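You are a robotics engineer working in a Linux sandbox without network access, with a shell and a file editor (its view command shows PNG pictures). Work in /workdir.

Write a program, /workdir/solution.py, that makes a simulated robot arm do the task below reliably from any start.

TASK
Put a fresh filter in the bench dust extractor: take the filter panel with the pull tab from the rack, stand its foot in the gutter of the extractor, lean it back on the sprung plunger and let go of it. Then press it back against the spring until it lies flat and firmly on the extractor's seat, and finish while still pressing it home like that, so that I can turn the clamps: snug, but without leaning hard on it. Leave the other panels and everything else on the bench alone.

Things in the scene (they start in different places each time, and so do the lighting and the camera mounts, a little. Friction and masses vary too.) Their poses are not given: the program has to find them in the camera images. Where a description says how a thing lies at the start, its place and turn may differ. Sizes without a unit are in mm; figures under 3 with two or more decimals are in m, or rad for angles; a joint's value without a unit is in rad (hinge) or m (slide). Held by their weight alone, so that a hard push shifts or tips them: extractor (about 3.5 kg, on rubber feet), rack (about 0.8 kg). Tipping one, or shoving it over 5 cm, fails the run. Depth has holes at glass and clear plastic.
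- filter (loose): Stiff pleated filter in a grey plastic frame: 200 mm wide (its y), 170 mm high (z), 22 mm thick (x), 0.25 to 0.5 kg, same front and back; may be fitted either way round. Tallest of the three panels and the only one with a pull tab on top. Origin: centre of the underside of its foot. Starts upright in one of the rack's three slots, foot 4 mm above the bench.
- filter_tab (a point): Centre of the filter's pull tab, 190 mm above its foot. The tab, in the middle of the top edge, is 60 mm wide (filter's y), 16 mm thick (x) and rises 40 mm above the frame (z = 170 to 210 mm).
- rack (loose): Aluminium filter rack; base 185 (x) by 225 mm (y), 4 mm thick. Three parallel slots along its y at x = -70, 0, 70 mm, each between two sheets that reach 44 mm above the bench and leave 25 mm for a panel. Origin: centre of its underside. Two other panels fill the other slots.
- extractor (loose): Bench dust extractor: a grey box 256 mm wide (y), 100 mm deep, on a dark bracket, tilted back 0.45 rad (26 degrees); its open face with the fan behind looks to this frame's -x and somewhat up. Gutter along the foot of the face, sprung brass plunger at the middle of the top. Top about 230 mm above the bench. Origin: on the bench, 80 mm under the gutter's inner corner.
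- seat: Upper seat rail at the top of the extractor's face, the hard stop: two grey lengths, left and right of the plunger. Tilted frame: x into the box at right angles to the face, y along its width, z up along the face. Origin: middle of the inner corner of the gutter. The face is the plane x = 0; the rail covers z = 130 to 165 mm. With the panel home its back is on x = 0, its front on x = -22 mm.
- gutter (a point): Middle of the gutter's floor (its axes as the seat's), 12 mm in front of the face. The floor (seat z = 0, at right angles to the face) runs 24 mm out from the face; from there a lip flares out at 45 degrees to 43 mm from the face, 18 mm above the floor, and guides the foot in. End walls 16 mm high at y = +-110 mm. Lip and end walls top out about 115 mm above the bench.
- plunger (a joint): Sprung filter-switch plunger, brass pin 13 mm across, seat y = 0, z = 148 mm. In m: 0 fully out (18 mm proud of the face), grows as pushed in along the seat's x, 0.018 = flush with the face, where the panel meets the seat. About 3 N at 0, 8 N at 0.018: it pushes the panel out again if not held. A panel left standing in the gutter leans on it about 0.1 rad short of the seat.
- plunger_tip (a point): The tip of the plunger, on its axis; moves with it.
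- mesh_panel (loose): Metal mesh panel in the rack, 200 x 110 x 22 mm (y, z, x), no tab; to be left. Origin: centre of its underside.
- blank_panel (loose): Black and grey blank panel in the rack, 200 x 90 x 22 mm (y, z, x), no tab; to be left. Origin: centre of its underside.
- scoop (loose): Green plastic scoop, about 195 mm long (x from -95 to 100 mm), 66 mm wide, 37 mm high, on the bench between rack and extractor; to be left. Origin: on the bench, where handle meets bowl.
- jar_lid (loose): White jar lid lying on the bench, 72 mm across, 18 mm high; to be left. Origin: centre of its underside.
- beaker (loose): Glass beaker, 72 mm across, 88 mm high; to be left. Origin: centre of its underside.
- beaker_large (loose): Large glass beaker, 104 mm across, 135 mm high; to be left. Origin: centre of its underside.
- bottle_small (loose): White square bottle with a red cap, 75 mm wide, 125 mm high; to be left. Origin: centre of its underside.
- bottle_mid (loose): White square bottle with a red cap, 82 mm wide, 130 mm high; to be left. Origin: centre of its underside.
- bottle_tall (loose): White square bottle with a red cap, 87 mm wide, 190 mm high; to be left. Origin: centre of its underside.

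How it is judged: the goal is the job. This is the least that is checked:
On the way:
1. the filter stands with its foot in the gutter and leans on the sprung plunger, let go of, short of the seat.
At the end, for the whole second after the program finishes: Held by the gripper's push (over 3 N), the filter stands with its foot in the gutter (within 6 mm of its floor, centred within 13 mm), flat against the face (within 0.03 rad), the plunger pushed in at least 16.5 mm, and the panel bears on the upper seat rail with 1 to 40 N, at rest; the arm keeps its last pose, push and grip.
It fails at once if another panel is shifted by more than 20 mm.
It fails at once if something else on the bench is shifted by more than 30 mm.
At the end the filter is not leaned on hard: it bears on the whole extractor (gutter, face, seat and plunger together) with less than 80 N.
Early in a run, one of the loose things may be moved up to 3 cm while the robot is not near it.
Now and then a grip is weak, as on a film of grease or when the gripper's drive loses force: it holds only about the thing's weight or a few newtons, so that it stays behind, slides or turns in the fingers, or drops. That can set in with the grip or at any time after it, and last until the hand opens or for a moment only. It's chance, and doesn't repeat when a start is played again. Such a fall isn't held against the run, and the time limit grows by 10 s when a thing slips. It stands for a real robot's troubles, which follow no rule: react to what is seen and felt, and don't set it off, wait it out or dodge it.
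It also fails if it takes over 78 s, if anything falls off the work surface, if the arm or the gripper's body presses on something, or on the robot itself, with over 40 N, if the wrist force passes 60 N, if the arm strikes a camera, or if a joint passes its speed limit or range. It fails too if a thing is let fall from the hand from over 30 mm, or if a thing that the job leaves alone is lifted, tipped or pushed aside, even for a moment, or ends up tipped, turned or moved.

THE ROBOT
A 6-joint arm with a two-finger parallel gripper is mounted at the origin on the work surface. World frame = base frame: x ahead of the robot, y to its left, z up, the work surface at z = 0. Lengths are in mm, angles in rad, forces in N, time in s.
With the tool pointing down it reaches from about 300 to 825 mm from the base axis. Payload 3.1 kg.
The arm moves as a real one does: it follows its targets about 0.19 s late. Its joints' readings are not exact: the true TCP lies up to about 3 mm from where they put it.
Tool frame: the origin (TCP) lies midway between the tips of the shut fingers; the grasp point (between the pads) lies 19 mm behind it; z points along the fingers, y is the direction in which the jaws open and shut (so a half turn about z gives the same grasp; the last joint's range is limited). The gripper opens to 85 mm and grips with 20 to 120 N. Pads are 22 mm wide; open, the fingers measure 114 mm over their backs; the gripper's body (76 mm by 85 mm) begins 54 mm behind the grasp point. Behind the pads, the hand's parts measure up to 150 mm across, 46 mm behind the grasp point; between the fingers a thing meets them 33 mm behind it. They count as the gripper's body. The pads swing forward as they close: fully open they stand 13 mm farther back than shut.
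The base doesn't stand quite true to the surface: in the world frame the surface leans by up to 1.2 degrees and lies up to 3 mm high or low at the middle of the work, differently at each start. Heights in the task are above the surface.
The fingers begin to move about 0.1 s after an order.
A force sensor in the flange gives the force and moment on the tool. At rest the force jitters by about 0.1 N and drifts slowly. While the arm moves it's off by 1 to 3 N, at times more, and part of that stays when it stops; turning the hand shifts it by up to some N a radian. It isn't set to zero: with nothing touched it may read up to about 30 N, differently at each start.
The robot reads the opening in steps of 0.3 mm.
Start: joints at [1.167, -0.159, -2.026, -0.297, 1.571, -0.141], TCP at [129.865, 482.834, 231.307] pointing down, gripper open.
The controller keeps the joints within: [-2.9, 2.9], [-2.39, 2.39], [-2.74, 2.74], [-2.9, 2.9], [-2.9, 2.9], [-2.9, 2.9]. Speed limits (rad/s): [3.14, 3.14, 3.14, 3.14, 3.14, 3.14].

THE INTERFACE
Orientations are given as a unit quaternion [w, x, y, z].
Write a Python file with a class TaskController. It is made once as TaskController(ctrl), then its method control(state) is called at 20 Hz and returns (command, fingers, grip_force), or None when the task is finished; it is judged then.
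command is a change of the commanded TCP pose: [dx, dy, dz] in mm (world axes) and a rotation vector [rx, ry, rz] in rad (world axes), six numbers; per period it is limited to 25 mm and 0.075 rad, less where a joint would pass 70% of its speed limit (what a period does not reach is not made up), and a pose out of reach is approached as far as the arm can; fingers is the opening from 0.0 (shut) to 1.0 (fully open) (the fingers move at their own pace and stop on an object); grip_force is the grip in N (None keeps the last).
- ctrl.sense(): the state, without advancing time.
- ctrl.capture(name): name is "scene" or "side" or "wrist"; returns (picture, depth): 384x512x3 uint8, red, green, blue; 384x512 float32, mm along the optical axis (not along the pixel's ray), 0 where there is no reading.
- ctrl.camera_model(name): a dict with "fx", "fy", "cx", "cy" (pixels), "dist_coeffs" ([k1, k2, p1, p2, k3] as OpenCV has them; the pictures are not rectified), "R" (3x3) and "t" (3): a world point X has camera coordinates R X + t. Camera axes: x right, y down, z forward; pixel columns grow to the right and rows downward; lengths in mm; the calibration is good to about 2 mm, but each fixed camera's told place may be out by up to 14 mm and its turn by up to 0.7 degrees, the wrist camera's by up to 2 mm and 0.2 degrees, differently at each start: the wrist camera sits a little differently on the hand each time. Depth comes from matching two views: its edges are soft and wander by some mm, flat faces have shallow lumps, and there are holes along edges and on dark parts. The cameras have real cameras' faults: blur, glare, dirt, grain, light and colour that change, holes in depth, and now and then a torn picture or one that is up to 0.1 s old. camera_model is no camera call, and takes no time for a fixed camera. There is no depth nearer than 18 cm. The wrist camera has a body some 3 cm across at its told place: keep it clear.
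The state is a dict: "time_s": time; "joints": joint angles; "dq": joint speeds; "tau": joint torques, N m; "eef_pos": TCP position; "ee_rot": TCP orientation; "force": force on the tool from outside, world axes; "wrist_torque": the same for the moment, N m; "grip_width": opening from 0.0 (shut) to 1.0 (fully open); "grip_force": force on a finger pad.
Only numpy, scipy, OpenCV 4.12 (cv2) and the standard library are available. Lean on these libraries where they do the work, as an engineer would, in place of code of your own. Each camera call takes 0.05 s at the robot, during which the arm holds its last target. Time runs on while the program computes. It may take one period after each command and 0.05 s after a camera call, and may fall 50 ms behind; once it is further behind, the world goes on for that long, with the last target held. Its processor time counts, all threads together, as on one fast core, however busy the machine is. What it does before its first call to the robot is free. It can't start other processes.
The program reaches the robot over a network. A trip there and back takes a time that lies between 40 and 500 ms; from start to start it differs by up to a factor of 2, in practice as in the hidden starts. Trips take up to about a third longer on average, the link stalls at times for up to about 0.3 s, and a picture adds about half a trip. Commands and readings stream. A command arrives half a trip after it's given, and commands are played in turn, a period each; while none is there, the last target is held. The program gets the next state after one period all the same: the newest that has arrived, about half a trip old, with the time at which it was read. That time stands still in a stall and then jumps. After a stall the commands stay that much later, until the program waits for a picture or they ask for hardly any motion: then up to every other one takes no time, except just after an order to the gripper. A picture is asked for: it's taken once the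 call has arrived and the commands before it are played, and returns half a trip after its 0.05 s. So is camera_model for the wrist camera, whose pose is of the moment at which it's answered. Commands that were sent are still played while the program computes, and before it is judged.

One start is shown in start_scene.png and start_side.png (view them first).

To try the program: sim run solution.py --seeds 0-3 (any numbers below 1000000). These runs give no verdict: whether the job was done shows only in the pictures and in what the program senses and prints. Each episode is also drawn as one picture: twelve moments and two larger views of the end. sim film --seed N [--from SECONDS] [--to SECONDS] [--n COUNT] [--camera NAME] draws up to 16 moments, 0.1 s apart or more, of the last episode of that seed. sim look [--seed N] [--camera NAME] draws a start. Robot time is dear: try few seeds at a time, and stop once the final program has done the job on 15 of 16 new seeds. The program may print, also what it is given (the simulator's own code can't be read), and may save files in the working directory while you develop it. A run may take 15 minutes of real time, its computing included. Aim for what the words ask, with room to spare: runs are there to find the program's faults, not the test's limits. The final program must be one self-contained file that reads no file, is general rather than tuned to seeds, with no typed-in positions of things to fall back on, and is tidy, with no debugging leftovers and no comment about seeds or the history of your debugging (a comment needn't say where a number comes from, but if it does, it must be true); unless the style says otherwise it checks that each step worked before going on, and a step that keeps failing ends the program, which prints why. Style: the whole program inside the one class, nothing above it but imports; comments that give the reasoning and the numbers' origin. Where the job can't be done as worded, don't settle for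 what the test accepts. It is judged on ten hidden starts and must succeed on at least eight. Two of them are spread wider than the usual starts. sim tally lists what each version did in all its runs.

View /workdir/start_scene.png

View /workdir/start_side.png

```bash
cd /workdir; ls -la; sim --help; sim run --help; sim film --help; sim look --help; nproc; python3 -V; python3 -c "import matplotlib; print(matplotlib.__version__)"
```

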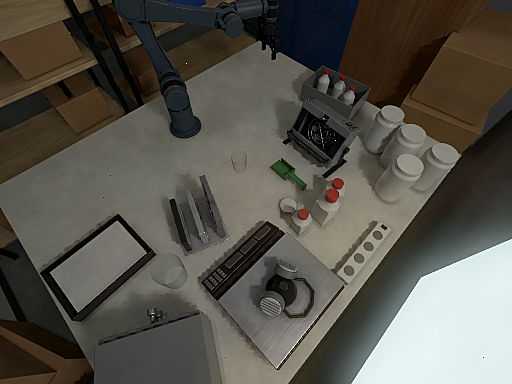

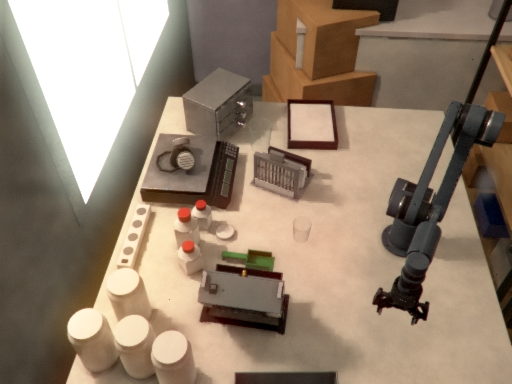

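```text
total 512
drwxr-xr-x  3 agent agent   4096 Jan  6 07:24 .
drwxr-xr-x 23 root  root    4096 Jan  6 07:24 ..
drwxr-xr-x  2 agent agent   4096 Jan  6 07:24 pics
-rw-r--r--  1 agent agent 256728 Jan  1  1970 start_scene.png
-rw-r--r--  1 agent agent 252290 Jan  1  1970 start_side.png
usage: sim [-h] {run,look,film,tally} ...

positional arguments:
  {run,look,film,tally}

options:
  -h, --help            show this help message and exit
usage: sim run [-h] [--seeds SEEDS] [--film] program

positional arguments:
  program

options:
  -h, --help     show this help message and exit
  --seeds SEEDS
  --film
usage: sim film [-h] [--seed SEED] [--from START] [--to STOP] [--n N]
                [--camera CAMERA]

options:
  -h, --help       show this help message and exit
  --seed SEED
  --from START
  --to STOP
  --n N
  --camera CAMERA
usage: sim look [-h] [--seed SEED] [--camera CAMERA]

options:
  -h, --help       show this help message and exit
  --seed SEED
  --camera CAMERA
4
Python 3.13.15
Traceback (most recent call last):
  File "<string>", line 1, in <module>
    import matplotlib; print(matplotlib.__version__)
    ^^^^^^^^^^^^^^^^^
ModuleNotFoundError: No module named 'matplotlib'
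```

```bash
cd /workdir; for s in 1 2 3; do sim look --seed $s; done; sim look --seed 1 --camera wrist; ls pics; sim tally
```

```text
picture: /workdir/pics/look_1.png
picture: /workdir/pics/look_2.png
picture: /workdir/pics/look_3.png
picture: /workdir/pics/look_4.png
look_1.png
look_2.png
look_3.png
look_4.png
no runs yet
```

View /workdir/pics/look_1.png

View /workdir/pics/look_2.png

View /workdir/pics/look_3.png

View /workdir/pics/look_4.png

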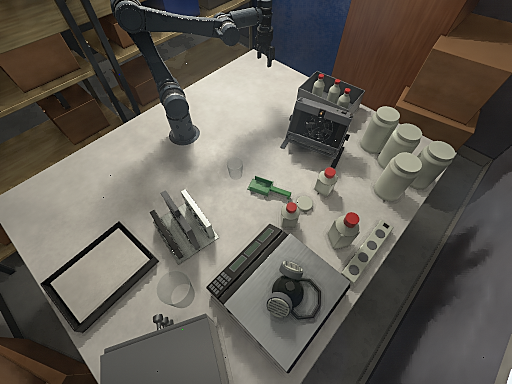

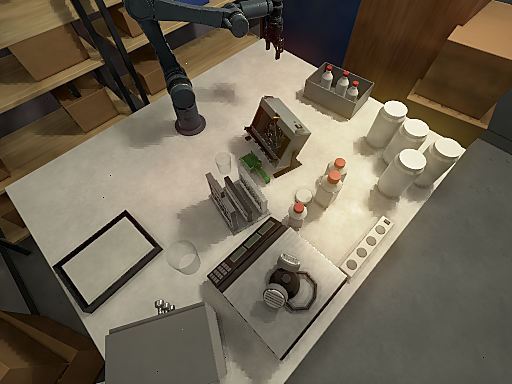

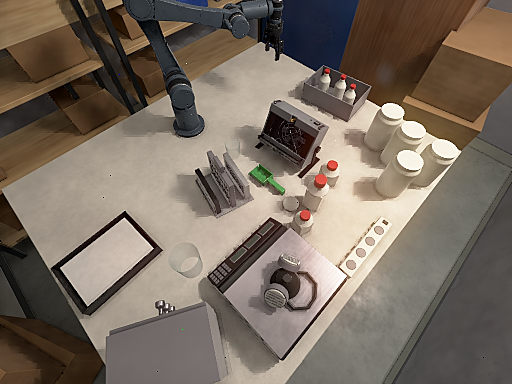

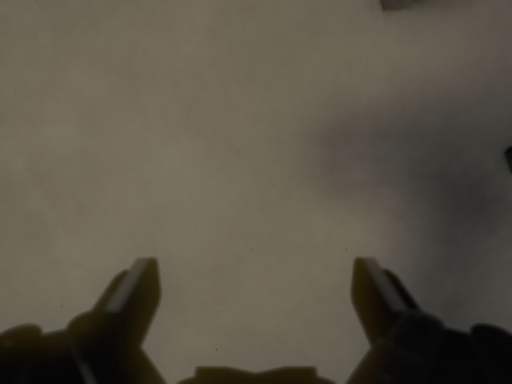

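```bash
cd /workdir; mkdir -p data; cat > probe.py <<'E'
import numpy as np, pickle, time, os, glob
from scipy.spatial.transform import Rotation as Rot
class TaskController:
    def __init__(s, ctrl):
        s.c=ctrl; s.n=0
    def control(s, st):
        print(st)
        d={'st':st}
        for n in ('scene','side','wrist'):
            t0=s.c.sense()['time_s']
            im,dp=s.c.capture(n); m=s.c.camera_model(n)
            d[n]=(im,dp,m); print(n,m,t0,s.c.sense()['time_s'])
        k=len(glob.glob('/workdir/data/p*.pkl'))
        pickle.dump(d,open('/workdir/data/p_%d_%d.pkl'%(os.getpid(),int(abs(d['scene'][2]['t'][0])*100)),'wb'))
        return None
E
sim run probe.py --seeds 0-3; ls data
```

```text
seed 0: ran (2.38 s)
  peaks (forces smoothed over 0.04 s; joint_speed as a share of its limit): {'wrist_N': 0.04, 'joint_speed': 0.0}
  printed:
    {'time_s': 0.0, 'joints': array([ 1.16748784, -0.15852228, -2.02643839, -0.28922386,  1.57348187,
           -0.14100568]), 'dq': array([-1.77359511e-04, -8.95626890e-04, -6.40467070e-06, -1.00049616e-03,
           -1.53246539e-03, -2.44768127e-04]), 'tau': array([-1.97286211e-02, -2.39236460e+01,  2.75045670e+01, -4.59413146e+00,
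           -3.98285517e-03,  2.52068572e-03]), 'eef_pos': array([128.33015548, 481.44176653, 229.57224951]), 'ee_rot': array([ 7.68700491e-04,  7.93502873e-01,  6.08552217e-01, -4.09858899e-03]), 'force': array([  3.84604116,   7.10266287, -11.87849706]), 'wrist_torque': array([ 0.18754254, -0.23262769, -0.07786428]), 'grip_force': 0.0, 'grip_width': 1.0014754098360654}
    scene {'fx': 263.6088888888889, 'fy': 263.6088888888889, 'cx': 255.5, 'cy': 191.5, 'dist_coeffs': array([-0.0091,  0.0116,  0.    ,  0.    ,  0.    ]), 'R': array([[ 0.71343779,  0.70065477,  0.00945627],
           [ 0.59951483, -0.60335523, -0.52587492],
           [-0.36275128,  0.38084821, -0.85050935]]), 't': array([-356.05407688, -319.64625236, 1408.34711473])} 0.0 0.2083
    side {'fx': 489.92, 'fy': 489.92, 'cx': 255.5, 'cy': 189.47333333333333, 'dist_coeffs': array([0.0297, 0.    , 0.    , 0.    , 0.    ]), 'R': array([[-0.99223224, -0.12288151,  0.01937288],
           [-0.10255146,  0.71983921, -0.68652364],
           [ 0.07041571, -0.68317761, -0.72684936]]), 't': array([ 571.49537467,  221.37598249, 1892.890771  ])} 0.2083 0.525
    wrist {'fx': 341.29066666666665, 'fy': 341.08799999999997, 'cx': 255.5, 'cy': 191.5, 'dist_coeffs': array([-0.05839,  0.055  ,  0.     ,  0.     ,  0.     ]), 'R': array([[ 0.96590252, -0.25887321, -0.00412093],
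           [-0.24378552, -0.91473694,  0.3222188 ],
           [-0.08718338, -0.31022732, -0.94665626]]), 't': array([  1.29028528, 429.86624766, 540.15572038])} 0.525 1.0
seed 1: ran (2.23 s)
  peaks (forces smoothed over 0.04 s; joint_speed as a share of its limit): {'wrist_N': 0.09, 'joint_speed': 0.0}
  printed:
    {'time_s': 0.0, 'joints': array([ 1.17163646, -0.15852018, -2.0264467 , -0.28923745,  1.57435934,
           -0.14099922]), 'dq': array([-6.14027291e-04, -5.65482044e-04, -2.34826012e-06, -5.69339263e-04,
            1.34973966e-03,  9.10091402e-04]), 'tau': array([-2.65177420e-01, -2.34714396e+01,  2.76433997e+01, -4.59491984e+00,
           -6.76049020e-03,  5.78493784e-03]), 'eef_pos': array([126.14390101, 482.0496417 , 229.57011019]), 'ee_rot': array([ 3.94673121e-04,  7.92241327e-01,  6.10192537e-01, -4.31180407e-03]), 'force': array([ 0.97774233, -6.97753416, -3.06859886]), 'wrist_torque': array([-0.07587824,  0.02479494, -0.0729531 ]), 'grip_force': 0.0, 'grip_width': 1.0014754098360654}
    scene {'fx': 263.6088888888889, 'fy': 263.6088888888889, 'cx': 255.5, 'cy': 191.5, 'dist_coeffs': array([-0.0091,  0.0116,  0.    ,  0.    ,  0.    ]), 'R': array([[ 0.73115843,  0.68219699, -0.00382247],
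           [ 0.56585845, -0.60958096, -0.55517139],
           [-0.38106636,  0.40375526, -0.83172719]]), 't': array([-380.15159436, -304.607863  , 1386.69376479])} 0.0 0.2
    side {'fx': 489.92, 'fy': 489.92, 'cx': 255.5, 'cy': 189.47333333333333, 'dist_coeffs': array([0.0297, 0.    , 0.    , 0.    , 0.    ]), 'R': array([[-0.99622954, -0.08661448,  0.00496336],
           [-0.06564654,  0.71518387, -0.69584665],
           [ 0.05672068, -0.69354882, -0.71817324]]), 't': array([ 578.55649236,  202.04640954, 1918.25359824])} 0.2 0.4333
    wrist {'fx': 341.29066666666665, 'fy': 341.08799999999997, 'cx': 255.5, 'cy': 191.5, 'dist_coeffs': array([-0.05839,  0.055  ,  0.     ,  0.     ,  0.     ]), 'R': array([[ 0.96695184, -0.25491055, -0.00497456],
           [-0.23977916, -0.9158396 ,  0.32209281],
           [-0.08666076, -0.31025544, -0.94669503]]), 't': array([  1.68564734, 429.94616427, 540.10981391])} 0.4333 0.8667
seed 2: ran (2.16 s)
  peaks (forces smoothed over 0.04 s; joint_speed as a share of its limit): {'wrist_N': 0.07, 'joint_speed': 0.0}
  printed:
    {'time_s': 0.0, 'joints': array([ 1.1663519 , -0.15849083, -2.03291886, -0.28941804,  1.57363078,
           -0.14099707]), 'dq': array([ 2.66099077e-04, -1.37274567e-03,  6.54568448e-04, -3.10120789e-06,
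            6.58616641e-04, -1.30326429e-03]), 'tau': array([ 3.90456806e-02, -2.39903775e+01,  1.81734925e+01, -4.42665730e+00,
           -7.32880850e-04, -4.39741566e-03]), 'eef_pos': array([127.99537644, 479.32409262, 226.06185381]), 'ee_rot': array([ 0.00225096,  0.79383996,  0.60808355, -0.00688823]), 'force': array([ -0.29014615,  -2.48921152, -10.24872263]), 'wrist_torque': array([ 0.07508426,  0.14565167, -0.03680397]), 'grip_force': 0.0, 'grip_width': 1.0014754098360654}
    scene {'fx': 263.6088888888889, 'fy': 263.6088888888889, 'cx': 255.5, 'cy': 191.5, 'dist_coeffs': array([-0.0091,  0.0116,  0.    ,  0.    ,  0.    ]), 'R': array([[ 0.70341536,  0.7107587 ,  0.00537681],
           [ 0.60887147, -0.59864341, -0.52048208],
           [-0.36671838,  0.36938887, -0.85385566]]), 't': array([-353.46707185, -346.6058853 , 1389.8294547 ])} 0.0 0.2333
    side {'fx': 489.92, 'fy': 489.92, 'cx': 255.5, 'cy': 189.47333333333333, 'dist_coeffs': array([0.0297, 0.    , 0.    , 0.    , 0.    ]), 'R': array([[-0.99196679, -0.1262496 , -0.00793324],
           [-0.08680997,  0.72501552, -0.68323972],
           [ 0.09201046, -0.67706243, -0.73015104]]), 't': array([ 611.76473846,  215.85055736, 1921.54990301])} 0.2333 0.45
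    wrist {'fx': 341.29066666666665, 'fy': 341.08799999999997, 'cx': 255.5, 'cy': 191.5, 'dist_coeffs': array([-0.05839,  0.055  ,  0.     ,  0.     ,  0.     ]), 'R': array([[ 0.96558389, -0.26004031, -0.00517505],
           [-0.24399064, -0.91252139,  0.32828841],
           [-0.09009057, -0.31572734, -0.94456336]]), 't': array([  1.87208907, 426.5405862 , 538.55222833])} 0.45 0.7917
seed 3: ran (1.94 s)
  peaks (forces smoothed over 0.04 s; joint_speed as a share of its limit): {'wrist_N': 0.06, 'joint_speed': 0.0}
  printed:
    {'time_s': 0.0, 'joints': array([ 1.1623658 , -0.15849301, -2.032912  , -0.28942278,  1.56770792,
           -0.14100013]), 'dq': array([-0.0013139 , -0.00018533,  0.00019364,  0.00086579, -0.00070592,
           -0.00056587]), 'tau': array([ 3.08504330e-01, -2.39863656e+01,  1.81685541e+01, -4.41861844e+00,
            1.48807681e-02, -8.17672025e-04]), 'eef_pos': array([131.1702205 , 478.26632632, 226.06780051]), 'ee_rot': array([ 0.00481737,  0.79503653,  0.60651804, -0.00543926]), 'force': array([3.4152353, 0.1294378, 0.5985828]), 'wrist_torque': array([ 0.00209316, -0.04587611, -0.02069307]), 'grip_force': 0.0, 'grip_width': 1.0014754098360654}
    scene {'fx': 263.6088888888889, 'fy': 263.6088888888889, 'cx': 255.5, 'cy': 191.5, 'dist_coeffs': array([-0.0091,  0.0116,  0.    ,  0.    ,  0.    ]), 'R': array([[ 0.70570025,  0.70837049,  0.01408566],
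           [ 0.61612806, -0.60374707, -0.50584157],
           [-0.34981907,  0.36565109, -0.86251139]]), 't': array([-351.4149725 , -360.32782836, 1385.1918262 ])} 0.0 0.1333
    side {'fx': 489.92, 'fy': 489.92, 'cx': 255.5, 'cy': 189.47333333333333, 'dist_coeffs': array([0.0297, 0.    , 0.    , 0.    , 0.    ]), 'R': array([[-0.99341312, -0.11366007, -0.01455225],
           [-0.06922983,  0.69652296, -0.71418695],
           [ 0.09131052, -0.70847523, -0.69980371]]), 't': array([ 566.0275484 ,  237.38513926, 1898.04851148])} 0.1333 0.3417
    wrist {'fx': 341.29066666666665, 'fy': 341.08799999999997, 'cx': 255.5, 'cy': 191.5, 'dist_coeffs': array([-0.05839,  0.055  ,  0.     ,  0.     ,  0.     ]), 'R': array([[ 9.64586781e-01, -2.63764820e-01,  6.79218488e-04],
           [-2.49289525e-01, -9.10803285e-01,  3.29077663e-01],
           [-8.61804762e-02, -3.17593286e-01, -9.44302616e-01]]), 't': array([ -0.85039101, 426.03729057, 538.82972721])} 0.3417 0.6
4 run
p_1134_38015.pkl
p_1136_35605.pkl
p_1138_35141.pkl
p_1139_35346.pkl
```

```bash
cd /workdir; cat > u.py <<'E'
import numpy as np, cv2, pickle, glob
from scipy.spatial.transform import Rotation as Rot
np.set_printoptions(precision=3,suppress=True,linewidth=160)
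def cloud(dp,m):
    K=np.array([[m['fx'],0,m['cx']],[0,m['fy'],m['cy']],[0,0,1]])
    u,v=np.meshgrid(np.arange(512),np.arange(384))
    n=cv2.undistortPoints(np.stack([u,v],-1).reshape(-1,1,2).astype(np.float32),K,np.array(m['dist_coeffs'])).reshape(384,512,2)
    P=np.concatenate([n,np.ones((384,512,1))],-1)*dp[...,None]
    return (P-m['t'])@m['R']
def top(P,C,x0=100,x1=950,y0=-550,y1=600,res=2,zmax=260,pt=1):
    W=int((y1-y0)/res);H=int((x1-x0)/res)
    im=np.zeros((H,W,3),np.uint8); 
    k=(P[:,2]<zmax+40)&(P[:,2]>-40);P=P[k]
    o=np.argsort(P[:,2]);P=P[o]
    col=cv2.applyColorMap(np.clip(P[:,2]/zmax*235+20,0,255).astype(np.uint8)[:,None],cv2.COLORMAP_TURBO)[:,0] if C is None else C[k][o][:,::-1]
    r=((x1-P[:,0])/res).astype(int);c=((y1-P[:,1])/res).astype(int)
    k=(r>=0)&(r<H-pt)&(c>=0)&(c<W-pt)
    rr=(r[k][:,None]+np.repeat(np.arange(pt),pt)).ravel();cc=(c[k][:,None]+np.tile(np.arange(pt),pt)).ravel()
    im[rr,cc]=np.repeat(col[k],pt*pt,0)
    return im
E
cat > a.py <<'E'
from u import *
rows=[]
for f in sorted(glob.glob('data/p_*')):
    d=pickle.load(open(f,'rb')); st=d['st']
    R=Rot.from_quat(st['ee_rot'],scalar_first=True).as_matrix(); m=d['wrist'][2]
    print(f,R.T@(-m['R'].T@m['t']-st['eef_pos']));print(R.T@m['R'].T); print(R)
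    r=[]
    for n in('scene','side'):
        im,dp,m=d[n];print(-m['R'].T@m['t']);P=cloud(dp,m)[dp>0]
        r.append(top(P,None,pt=2))
    rows.append(np.hstack(r))
cv2.imwrite('v.png',np.vstack(rows))
E
python3 a.py
```

View /workdir/v.png

```text
data/p_1134_38015.pkl [  81.671    0.373 -143.879]
[[ 0.    -0.949 -0.315]
 [ 1.     0.001 -0.   ]
 [ 0.    -0.315  0.949]]
[[ 0.255  0.967 -0.006]
 [ 0.967 -0.255 -0.006]
 [-0.007 -0.005 -1.   ]]
[ 978.738 -486.23   982.788]
[ 480.834 1236.014 1515.36 ]
data/p_1136_35605.pkl [  81.67     0.345 -143.878]
[[ 0.    -0.949 -0.315]
 [ 1.     0.001 -0.   ]
 [ 0.    -0.315  0.949]]
[[ 0.259  0.966 -0.006]
 [ 0.966 -0.259 -0.006]
 [-0.007 -0.004 -1.   ]]
[ 956.535 -479.756 1033.085]
[ 456.469 1204.052 1516.755]
data/p_1138_35141.pkl [  81.623    0.336 -143.749]
[[ 0.    -0.949 -0.315]
 [ 1.     0.001 -0.   ]
 [ 0.    -0.315  0.949]]
[[ 0.264  0.964 -0.003]
 [ 0.964 -0.264 -0.014]
 [-0.014  0.001 -1.   ]]
[ 954.568 -475.112 1017.425]
[ 405.422 1243.711 1506.036]
data/p_1139_35346.pkl [  81.627    0.368 -143.749]
[[ 0.    -0.949 -0.315]
 [ 1.     0.001 -0.   ]
 [ 0.    -0.315  0.949]]
[[ 0.26   0.965 -0.008]
 [ 0.965 -0.26  -0.012]
 [-0.014 -0.005 -1.   ]]
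[ 969.349 -469.651 1008.212]
[ 448.786 1221.749 1555.353]
```

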